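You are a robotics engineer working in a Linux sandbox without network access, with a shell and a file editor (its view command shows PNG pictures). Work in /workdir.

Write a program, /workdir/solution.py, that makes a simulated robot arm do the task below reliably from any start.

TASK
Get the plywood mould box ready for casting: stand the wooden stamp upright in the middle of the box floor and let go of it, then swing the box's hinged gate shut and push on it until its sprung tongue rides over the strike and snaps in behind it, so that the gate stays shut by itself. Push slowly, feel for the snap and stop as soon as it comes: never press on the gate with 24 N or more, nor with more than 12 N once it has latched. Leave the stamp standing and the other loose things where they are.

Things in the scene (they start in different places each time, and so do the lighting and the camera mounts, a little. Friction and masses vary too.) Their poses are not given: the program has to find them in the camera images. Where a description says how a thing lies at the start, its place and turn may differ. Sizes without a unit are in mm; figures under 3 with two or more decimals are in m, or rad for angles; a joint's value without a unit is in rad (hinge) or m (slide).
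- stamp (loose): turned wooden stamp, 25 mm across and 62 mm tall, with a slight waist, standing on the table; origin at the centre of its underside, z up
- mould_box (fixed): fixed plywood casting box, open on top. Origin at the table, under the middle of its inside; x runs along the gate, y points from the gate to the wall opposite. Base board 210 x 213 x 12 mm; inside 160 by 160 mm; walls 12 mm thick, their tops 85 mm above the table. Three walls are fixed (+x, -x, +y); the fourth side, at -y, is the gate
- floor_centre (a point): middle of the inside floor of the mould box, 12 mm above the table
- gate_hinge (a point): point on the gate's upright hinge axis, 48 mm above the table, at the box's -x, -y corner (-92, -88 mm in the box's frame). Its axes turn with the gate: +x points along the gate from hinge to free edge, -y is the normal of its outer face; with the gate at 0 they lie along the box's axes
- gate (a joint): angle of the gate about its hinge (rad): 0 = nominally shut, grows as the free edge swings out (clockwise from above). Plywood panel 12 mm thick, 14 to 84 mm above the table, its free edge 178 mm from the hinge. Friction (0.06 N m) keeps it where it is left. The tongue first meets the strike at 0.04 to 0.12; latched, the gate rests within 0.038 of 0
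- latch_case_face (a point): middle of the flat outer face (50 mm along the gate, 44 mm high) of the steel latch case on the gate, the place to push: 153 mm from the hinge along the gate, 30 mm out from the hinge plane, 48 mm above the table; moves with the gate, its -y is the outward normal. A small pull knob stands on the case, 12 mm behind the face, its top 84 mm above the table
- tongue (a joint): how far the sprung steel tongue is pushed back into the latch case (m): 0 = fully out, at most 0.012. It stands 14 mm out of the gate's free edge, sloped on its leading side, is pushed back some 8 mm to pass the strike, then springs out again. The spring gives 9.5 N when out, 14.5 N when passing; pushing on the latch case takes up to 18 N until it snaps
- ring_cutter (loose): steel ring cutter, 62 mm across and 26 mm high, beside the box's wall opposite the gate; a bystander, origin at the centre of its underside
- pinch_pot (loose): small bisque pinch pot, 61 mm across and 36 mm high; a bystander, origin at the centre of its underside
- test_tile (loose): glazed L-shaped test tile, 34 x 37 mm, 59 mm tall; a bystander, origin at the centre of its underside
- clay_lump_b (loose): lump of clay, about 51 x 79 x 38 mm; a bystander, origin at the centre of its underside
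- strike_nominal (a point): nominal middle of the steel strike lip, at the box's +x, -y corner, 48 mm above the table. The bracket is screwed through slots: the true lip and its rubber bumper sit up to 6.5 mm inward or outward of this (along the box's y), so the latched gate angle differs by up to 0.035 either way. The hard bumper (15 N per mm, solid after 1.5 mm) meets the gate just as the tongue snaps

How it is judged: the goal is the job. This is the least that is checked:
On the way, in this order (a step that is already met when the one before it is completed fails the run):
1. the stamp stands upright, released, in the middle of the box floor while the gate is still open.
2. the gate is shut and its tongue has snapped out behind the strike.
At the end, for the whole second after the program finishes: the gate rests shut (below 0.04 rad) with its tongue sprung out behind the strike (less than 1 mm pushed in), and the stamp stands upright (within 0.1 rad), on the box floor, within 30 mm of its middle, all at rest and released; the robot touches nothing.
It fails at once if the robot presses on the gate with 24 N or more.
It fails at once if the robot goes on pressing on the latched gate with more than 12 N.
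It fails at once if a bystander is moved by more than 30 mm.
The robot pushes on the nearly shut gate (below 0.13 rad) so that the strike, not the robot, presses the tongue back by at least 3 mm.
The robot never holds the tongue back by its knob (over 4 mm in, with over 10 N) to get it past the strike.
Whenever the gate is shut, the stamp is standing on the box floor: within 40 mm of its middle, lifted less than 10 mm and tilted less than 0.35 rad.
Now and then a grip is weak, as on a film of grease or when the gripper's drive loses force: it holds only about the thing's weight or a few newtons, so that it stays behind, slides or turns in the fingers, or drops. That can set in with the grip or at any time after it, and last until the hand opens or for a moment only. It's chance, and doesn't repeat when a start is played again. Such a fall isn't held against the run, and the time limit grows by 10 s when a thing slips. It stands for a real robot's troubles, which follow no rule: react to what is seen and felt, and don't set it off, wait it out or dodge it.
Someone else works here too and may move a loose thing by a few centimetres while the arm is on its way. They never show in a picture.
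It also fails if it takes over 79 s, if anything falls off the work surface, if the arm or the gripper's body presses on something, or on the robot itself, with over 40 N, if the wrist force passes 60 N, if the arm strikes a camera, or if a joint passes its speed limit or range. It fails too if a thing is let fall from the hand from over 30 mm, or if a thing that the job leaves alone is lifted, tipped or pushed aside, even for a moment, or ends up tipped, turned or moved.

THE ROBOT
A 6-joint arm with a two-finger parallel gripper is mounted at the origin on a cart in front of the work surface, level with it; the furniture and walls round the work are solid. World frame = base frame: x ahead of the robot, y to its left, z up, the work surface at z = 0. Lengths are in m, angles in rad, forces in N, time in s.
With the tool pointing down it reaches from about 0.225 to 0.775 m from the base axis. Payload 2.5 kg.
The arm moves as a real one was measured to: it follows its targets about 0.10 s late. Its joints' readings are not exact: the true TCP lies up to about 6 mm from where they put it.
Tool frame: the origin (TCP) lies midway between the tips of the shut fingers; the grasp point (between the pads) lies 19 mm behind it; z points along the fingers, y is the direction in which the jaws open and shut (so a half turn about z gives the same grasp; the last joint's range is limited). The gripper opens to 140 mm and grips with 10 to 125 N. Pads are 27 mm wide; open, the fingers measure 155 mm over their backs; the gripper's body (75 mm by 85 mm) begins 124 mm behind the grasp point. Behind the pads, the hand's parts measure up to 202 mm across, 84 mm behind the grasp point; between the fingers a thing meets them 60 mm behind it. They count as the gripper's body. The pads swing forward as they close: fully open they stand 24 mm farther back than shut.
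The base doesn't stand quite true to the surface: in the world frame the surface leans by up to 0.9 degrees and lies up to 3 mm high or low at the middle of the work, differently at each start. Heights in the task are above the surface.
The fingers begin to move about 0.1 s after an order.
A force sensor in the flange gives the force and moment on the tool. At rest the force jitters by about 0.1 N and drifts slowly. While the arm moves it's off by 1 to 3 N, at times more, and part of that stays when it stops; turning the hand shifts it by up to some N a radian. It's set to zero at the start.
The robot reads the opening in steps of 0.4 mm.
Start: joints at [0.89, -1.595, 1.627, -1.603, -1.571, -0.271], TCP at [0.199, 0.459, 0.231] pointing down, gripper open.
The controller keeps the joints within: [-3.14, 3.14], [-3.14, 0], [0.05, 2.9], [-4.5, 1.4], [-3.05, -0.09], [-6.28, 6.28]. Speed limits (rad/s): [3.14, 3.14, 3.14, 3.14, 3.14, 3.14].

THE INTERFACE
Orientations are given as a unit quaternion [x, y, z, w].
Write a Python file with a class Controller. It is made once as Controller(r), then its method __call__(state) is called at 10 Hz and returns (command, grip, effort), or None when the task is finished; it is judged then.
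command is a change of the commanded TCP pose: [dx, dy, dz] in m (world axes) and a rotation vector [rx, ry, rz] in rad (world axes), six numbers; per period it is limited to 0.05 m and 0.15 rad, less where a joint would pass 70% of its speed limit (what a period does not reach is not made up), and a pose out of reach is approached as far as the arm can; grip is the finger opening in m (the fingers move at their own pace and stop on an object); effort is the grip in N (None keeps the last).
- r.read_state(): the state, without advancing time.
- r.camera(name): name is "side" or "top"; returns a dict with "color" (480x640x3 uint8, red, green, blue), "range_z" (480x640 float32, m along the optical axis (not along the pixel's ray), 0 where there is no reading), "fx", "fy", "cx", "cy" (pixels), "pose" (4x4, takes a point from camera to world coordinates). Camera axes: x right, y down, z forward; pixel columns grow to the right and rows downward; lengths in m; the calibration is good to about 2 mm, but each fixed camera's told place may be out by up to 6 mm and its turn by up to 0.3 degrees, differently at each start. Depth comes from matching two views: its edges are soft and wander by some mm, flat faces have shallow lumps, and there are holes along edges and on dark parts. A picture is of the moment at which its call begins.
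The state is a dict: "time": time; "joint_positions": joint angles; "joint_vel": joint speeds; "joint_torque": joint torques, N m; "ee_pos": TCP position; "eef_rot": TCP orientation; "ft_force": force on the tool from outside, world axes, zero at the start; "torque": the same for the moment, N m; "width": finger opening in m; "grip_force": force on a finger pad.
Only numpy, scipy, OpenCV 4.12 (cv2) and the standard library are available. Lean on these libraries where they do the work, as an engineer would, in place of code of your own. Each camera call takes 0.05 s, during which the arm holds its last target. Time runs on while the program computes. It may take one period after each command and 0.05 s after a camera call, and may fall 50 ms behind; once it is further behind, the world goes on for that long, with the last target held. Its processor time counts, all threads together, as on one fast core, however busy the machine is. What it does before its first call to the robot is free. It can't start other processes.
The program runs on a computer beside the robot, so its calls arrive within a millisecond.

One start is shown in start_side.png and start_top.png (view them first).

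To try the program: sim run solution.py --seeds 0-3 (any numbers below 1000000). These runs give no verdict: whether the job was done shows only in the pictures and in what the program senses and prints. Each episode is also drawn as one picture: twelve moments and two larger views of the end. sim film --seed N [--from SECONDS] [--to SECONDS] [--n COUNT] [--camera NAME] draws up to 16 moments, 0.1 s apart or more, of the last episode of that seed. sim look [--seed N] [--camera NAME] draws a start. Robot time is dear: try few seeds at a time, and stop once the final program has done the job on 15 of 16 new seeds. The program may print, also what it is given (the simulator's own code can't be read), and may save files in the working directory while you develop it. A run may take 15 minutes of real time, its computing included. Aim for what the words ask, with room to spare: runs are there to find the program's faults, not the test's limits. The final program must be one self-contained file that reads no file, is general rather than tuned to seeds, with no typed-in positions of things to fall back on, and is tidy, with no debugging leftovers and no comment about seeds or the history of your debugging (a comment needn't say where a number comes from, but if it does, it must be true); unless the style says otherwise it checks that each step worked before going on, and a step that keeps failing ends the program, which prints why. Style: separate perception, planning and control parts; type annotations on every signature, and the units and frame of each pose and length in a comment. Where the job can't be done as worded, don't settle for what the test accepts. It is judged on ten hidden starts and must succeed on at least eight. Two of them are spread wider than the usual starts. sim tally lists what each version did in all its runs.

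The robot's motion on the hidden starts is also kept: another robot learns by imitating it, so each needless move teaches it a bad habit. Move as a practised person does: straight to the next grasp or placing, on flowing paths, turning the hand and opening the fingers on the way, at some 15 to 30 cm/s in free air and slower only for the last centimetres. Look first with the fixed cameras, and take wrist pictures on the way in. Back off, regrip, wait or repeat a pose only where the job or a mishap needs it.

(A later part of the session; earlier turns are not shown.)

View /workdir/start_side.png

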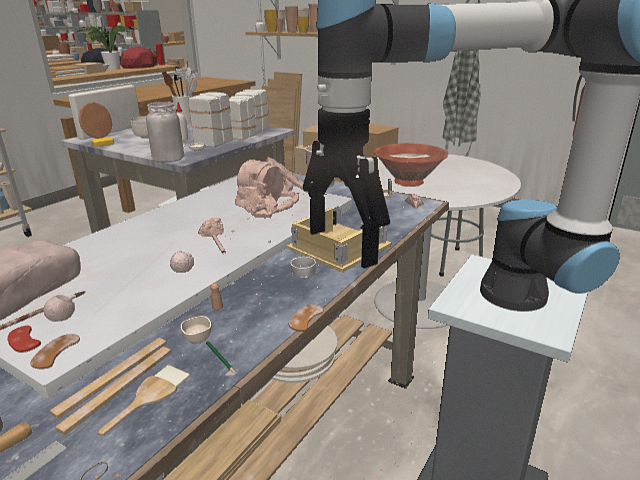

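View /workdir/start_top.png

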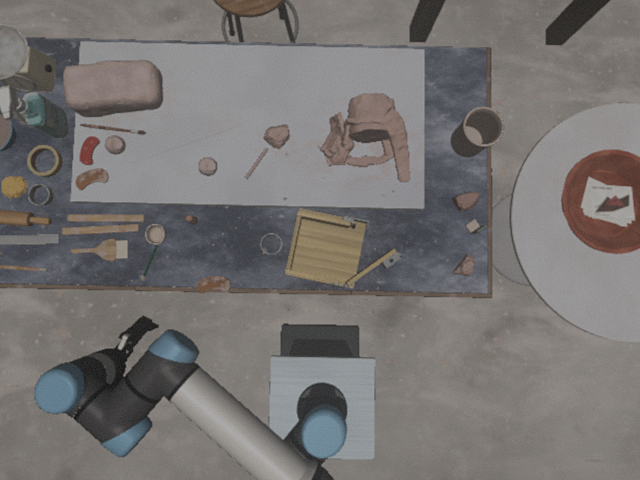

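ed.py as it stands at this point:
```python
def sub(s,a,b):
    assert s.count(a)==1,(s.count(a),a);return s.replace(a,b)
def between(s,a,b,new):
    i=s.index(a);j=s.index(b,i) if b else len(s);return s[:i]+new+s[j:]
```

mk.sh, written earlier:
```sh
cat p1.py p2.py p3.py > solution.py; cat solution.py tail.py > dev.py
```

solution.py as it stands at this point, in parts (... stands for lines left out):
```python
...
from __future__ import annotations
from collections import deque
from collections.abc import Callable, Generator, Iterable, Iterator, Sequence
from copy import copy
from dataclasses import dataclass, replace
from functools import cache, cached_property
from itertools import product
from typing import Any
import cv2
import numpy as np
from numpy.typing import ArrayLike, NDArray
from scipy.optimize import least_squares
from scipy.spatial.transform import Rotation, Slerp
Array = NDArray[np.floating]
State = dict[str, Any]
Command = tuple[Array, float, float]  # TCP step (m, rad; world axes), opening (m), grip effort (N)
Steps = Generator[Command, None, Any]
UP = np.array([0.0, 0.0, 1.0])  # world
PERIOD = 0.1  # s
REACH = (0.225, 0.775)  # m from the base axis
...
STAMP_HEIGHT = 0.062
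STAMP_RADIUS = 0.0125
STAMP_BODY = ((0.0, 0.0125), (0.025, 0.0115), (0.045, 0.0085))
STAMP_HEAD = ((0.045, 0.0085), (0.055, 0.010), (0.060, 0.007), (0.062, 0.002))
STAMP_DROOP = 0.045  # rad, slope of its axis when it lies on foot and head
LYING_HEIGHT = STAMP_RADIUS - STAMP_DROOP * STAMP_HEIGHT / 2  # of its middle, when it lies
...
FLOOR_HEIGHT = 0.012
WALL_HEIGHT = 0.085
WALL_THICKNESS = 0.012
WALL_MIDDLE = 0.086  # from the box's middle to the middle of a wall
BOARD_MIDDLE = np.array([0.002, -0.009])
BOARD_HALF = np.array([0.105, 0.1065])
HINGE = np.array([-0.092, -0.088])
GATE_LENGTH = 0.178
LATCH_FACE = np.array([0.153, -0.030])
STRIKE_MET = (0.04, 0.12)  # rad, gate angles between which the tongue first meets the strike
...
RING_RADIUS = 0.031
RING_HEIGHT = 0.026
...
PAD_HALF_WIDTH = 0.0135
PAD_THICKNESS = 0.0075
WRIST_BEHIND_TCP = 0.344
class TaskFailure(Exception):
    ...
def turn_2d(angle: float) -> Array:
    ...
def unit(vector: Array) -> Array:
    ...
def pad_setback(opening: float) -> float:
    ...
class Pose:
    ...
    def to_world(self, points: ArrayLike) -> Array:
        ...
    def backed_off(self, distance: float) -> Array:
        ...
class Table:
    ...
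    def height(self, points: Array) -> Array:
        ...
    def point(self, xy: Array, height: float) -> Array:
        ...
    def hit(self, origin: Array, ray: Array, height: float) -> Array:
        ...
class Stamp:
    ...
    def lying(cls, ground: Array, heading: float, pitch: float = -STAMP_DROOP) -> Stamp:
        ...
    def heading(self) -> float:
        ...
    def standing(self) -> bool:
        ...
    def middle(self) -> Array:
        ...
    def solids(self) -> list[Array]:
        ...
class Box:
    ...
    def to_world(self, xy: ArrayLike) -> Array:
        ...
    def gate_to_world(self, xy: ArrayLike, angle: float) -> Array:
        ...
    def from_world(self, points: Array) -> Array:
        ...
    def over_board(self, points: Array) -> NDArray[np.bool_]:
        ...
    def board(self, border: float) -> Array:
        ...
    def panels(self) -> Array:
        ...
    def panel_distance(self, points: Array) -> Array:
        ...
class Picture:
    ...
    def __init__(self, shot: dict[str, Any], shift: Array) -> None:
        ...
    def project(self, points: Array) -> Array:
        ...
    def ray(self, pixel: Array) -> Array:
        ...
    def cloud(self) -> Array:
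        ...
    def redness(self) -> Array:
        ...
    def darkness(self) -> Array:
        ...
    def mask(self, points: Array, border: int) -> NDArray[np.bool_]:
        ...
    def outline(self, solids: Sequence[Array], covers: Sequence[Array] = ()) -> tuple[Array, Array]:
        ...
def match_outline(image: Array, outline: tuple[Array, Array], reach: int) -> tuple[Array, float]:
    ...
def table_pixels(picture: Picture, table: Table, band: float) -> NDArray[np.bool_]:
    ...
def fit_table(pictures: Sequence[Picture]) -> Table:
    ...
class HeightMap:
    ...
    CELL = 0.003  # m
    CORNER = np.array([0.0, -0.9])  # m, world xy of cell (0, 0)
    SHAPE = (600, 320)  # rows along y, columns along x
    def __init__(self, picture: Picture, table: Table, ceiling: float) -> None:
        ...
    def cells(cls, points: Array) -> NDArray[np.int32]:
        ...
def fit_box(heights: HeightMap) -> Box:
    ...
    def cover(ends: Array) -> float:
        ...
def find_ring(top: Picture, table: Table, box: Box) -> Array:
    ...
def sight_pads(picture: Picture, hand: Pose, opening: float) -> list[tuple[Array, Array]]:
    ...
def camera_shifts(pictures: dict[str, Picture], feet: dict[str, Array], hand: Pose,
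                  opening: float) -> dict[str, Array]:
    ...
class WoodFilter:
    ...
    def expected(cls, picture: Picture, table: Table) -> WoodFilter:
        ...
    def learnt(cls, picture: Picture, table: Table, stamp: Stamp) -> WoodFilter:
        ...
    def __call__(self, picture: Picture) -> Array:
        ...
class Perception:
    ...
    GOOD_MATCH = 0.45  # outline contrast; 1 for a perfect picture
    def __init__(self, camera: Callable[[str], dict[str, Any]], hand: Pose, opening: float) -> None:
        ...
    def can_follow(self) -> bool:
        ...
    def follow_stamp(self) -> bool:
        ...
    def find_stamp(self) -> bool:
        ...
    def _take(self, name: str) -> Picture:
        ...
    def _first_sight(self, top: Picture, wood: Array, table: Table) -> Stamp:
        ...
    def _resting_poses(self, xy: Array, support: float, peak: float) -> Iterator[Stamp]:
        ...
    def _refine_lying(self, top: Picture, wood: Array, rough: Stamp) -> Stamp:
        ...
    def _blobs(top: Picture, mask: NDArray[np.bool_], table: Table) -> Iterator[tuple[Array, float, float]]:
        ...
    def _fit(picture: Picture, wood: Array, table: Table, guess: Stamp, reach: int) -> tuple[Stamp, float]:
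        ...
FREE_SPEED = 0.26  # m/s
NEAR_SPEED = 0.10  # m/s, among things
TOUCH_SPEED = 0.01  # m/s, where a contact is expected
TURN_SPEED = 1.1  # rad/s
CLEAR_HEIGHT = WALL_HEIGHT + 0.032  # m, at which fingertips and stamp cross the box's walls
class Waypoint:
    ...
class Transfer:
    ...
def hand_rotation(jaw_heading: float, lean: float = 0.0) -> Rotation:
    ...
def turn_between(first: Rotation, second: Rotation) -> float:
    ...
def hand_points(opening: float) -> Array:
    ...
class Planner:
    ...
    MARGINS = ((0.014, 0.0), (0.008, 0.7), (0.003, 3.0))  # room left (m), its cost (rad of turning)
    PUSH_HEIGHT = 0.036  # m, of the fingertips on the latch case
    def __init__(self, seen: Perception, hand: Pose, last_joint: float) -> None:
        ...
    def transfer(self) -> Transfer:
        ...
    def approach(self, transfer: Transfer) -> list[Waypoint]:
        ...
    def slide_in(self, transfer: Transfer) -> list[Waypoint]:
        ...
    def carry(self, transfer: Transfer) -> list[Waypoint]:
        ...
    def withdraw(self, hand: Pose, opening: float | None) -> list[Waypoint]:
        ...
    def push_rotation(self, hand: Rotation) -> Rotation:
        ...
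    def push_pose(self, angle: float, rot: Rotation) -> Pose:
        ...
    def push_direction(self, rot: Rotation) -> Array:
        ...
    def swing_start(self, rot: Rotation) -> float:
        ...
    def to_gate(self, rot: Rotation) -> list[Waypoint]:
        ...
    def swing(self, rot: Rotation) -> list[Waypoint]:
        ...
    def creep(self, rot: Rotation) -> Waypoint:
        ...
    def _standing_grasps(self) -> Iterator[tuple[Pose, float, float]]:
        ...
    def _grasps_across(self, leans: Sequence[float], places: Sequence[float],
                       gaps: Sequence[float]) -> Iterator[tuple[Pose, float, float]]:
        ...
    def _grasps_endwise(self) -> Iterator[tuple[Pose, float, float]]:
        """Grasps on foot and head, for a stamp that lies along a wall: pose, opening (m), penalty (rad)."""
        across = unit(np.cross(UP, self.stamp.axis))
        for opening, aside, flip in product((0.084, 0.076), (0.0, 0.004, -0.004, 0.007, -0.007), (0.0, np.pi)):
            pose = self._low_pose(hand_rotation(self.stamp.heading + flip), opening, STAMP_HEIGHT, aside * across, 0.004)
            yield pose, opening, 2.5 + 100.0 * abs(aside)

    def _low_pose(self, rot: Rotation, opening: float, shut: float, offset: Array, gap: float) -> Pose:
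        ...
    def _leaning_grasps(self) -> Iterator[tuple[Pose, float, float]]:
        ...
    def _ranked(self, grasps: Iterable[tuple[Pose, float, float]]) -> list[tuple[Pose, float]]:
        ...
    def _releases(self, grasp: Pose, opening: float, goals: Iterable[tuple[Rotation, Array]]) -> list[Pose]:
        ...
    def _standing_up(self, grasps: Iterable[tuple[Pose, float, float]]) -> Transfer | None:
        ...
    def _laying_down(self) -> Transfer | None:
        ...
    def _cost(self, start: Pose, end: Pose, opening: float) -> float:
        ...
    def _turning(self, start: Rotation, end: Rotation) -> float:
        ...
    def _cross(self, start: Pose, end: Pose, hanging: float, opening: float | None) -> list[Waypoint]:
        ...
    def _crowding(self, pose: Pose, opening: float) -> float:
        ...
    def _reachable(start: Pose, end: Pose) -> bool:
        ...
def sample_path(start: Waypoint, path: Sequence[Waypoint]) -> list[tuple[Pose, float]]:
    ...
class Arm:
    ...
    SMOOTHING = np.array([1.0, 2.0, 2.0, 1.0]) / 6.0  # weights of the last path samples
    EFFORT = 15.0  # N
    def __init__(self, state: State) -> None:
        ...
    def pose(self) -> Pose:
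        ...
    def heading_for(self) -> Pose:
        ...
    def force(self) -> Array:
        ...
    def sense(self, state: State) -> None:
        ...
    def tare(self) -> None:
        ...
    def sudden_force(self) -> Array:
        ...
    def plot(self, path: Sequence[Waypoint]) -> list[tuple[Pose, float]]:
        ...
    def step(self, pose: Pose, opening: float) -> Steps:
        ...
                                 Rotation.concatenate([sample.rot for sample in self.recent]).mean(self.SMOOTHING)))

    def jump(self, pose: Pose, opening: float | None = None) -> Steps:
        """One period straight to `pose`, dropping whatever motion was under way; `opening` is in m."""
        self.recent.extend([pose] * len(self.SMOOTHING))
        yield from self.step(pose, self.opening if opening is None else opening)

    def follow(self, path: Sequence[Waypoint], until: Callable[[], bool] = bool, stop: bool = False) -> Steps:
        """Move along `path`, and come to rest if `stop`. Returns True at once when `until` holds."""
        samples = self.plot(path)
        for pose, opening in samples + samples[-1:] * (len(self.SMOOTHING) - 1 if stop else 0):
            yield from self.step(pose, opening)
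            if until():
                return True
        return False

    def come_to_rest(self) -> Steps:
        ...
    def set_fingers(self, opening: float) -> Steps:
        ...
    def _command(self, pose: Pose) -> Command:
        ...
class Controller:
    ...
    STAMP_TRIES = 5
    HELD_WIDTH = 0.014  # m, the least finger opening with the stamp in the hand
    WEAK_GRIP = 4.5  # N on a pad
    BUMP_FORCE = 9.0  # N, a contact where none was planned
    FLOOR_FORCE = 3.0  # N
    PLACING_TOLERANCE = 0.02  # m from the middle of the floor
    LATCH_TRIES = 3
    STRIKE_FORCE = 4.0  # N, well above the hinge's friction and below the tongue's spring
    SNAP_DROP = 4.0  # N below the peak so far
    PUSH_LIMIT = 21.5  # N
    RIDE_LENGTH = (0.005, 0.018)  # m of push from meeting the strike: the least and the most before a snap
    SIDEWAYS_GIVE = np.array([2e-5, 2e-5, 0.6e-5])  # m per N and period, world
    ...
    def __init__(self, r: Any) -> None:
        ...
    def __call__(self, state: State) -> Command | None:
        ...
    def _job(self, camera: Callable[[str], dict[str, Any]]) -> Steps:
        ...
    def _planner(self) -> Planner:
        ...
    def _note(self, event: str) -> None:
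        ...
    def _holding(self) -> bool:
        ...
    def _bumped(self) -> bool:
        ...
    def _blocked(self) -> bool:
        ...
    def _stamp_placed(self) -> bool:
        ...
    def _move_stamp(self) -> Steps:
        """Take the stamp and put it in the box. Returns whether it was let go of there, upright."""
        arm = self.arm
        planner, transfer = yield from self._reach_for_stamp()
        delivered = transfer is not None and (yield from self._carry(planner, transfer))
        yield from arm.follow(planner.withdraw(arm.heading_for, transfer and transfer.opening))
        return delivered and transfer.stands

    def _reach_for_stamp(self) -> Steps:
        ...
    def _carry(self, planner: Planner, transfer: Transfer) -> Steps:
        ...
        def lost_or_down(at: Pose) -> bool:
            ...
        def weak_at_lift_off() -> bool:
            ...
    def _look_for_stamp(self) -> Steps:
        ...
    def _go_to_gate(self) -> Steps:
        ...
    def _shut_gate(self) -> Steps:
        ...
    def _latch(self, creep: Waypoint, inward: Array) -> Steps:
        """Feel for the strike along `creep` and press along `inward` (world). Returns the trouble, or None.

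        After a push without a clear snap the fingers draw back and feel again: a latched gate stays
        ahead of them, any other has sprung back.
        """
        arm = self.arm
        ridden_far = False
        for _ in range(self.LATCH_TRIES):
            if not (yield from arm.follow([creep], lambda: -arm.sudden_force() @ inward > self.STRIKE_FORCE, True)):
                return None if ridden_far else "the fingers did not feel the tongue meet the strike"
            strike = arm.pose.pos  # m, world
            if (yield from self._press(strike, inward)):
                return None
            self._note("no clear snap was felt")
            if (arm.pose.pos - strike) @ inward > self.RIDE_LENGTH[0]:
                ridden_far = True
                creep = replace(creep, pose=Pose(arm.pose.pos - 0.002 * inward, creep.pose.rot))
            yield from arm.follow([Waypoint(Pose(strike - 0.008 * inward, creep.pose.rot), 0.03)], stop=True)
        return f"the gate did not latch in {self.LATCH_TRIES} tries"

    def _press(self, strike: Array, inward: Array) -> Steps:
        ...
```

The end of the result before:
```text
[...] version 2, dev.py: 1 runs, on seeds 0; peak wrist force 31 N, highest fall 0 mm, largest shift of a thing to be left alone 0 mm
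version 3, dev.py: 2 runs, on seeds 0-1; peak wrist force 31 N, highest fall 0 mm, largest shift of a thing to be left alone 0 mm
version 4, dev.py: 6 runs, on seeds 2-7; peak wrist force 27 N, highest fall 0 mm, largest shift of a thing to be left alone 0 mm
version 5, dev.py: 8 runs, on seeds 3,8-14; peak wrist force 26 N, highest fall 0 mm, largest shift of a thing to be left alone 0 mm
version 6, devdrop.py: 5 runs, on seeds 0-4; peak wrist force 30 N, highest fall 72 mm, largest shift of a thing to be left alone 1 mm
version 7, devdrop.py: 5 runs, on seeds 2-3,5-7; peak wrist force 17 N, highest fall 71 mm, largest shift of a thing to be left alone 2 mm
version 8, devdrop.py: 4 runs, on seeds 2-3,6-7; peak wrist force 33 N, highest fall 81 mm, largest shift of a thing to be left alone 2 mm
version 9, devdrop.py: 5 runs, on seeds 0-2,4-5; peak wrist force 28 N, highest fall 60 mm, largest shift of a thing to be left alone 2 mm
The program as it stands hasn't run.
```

```bash
cd /workdir && python3 - <<'E'
from ed import *
s=open('p2.py').read()
s=sub(s,"""            pose = self._low_pose(hand_rotation(self.stamp.heading + flip), opening, STAMP_HEIGHT, aside * across, 0.004)
            yield pose, opening, 2.5 + 100.0 * abs(aside)""","""            rot = hand_rotation(self.stamp.heading + flip)
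            yield self._low_pose(rot, opening, STAMP_HEIGHT, aside * across, 0.004), opening, 2.5 + 100.0 * abs(aside)""")
open('p2.py','w').write(s)
s=open('p3.py').read()
s=sub(s,"until: Callable[[], bool] = bool, stop: bool = False) -> Steps:","until: Callable[[], bool] | None = None, stop: bool = False) -> Steps:")
s=sub(s,"            if until():","            if until is not None and until():")
s=sub(s,"        yield from arm.follow(planner.withdraw(arm.heading_for, transfer and transfer.opening))","        yield from arm.follow(planner.withdraw(arm.heading_for, None if transfer is None else transfer.opening))")
s=sub(s,"""        ridden_far = False
        for _ in range(self.LATCH_TRIES):
            if not (yield from arm.follow([creep], lambda: -arm.sudden_force() @ inward > self.STRIKE_FORCE, True)):""","""
        def strike_met() -> bool:
            \"\"\"Whether the gate has begun to resist.\"\"\"
            return bool(-arm.sudden_force() @ inward > self.STRIKE_FORCE)

        ridden_far = False
        for _ in range(self.LATCH_TRIES):
            if not (yield from arm.follow([creep], strike_met, stop=True)):""")
open('p3.py','w').write(s)
E
sh mk.sh; awk 'length>120{print FILENAME": "FNR": "length}' solution.py; python3 -m pyflakes solution.py 2>&1 | head; python3 -c "import solution"; sim run solution.py --seeds 100-103
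```

```text
seed 100: ran (15.66 s, 0.21 s of it while the program computed)
  peaks (forces smoothed over 0.04 s; joint_speed as a share of its limit): {'wrist_N': 16.06, 'joint_speed': 0.24}
  printed:
    The stamp stands in the box and the gate is latched.
seed 101: ran (17.08 s, 0.23 s of it while the program computed)
  peaks (forces smoothed over 0.04 s; joint_speed as a share of its limit): {'wrist_N': 17.25, 'joint_speed': 0.29}
  printed:
    The stamp stands in the box and the gate is latched.
seed 102: ran (15.73 s, 0.23 s of it while the program computed)
  peaks (forces smoothed over 0.04 s; joint_speed as a share of its limit): {'wrist_N': 15.93, 'joint_speed': 0.37}; upsets: ['stamp was moved 26 mm at 1.0 s']
  printed:
    At 1.1 s the stamp has been moved.
    The stamp stands in the box and the gate is latched.
seed 103: ran (15.52 s, 0.27 s of it while the program computed)
  peaks (forces smoothed over 0.04 s; joint_speed as a share of its limit): {'wrist_N': 16.18, 'joint_speed': 0.46}; upsets: ['stamp was moved 18 mm at 1.5 s']
  printed:
    At 1.8 s the stamp has been moved.
    The stamp stands in the box and the gate is latched.
seed 100 drawn, picture: /workdir/pics/film_48_100.png
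seed 101 drawn, picture: /workdir/pics/film_48_101.png
seed 102 drawn, picture: /workdir/pics/film_48_102.png
seed 103 drawn, picture: /workdir/pics/film_48_103.png
4 run
```

View /workdir/pics/film_48_100.png

View /workdir/pics/film_48_101.png

View /workdir/pics/film_48_102.png

View /workdir/pics/film_48_103.png

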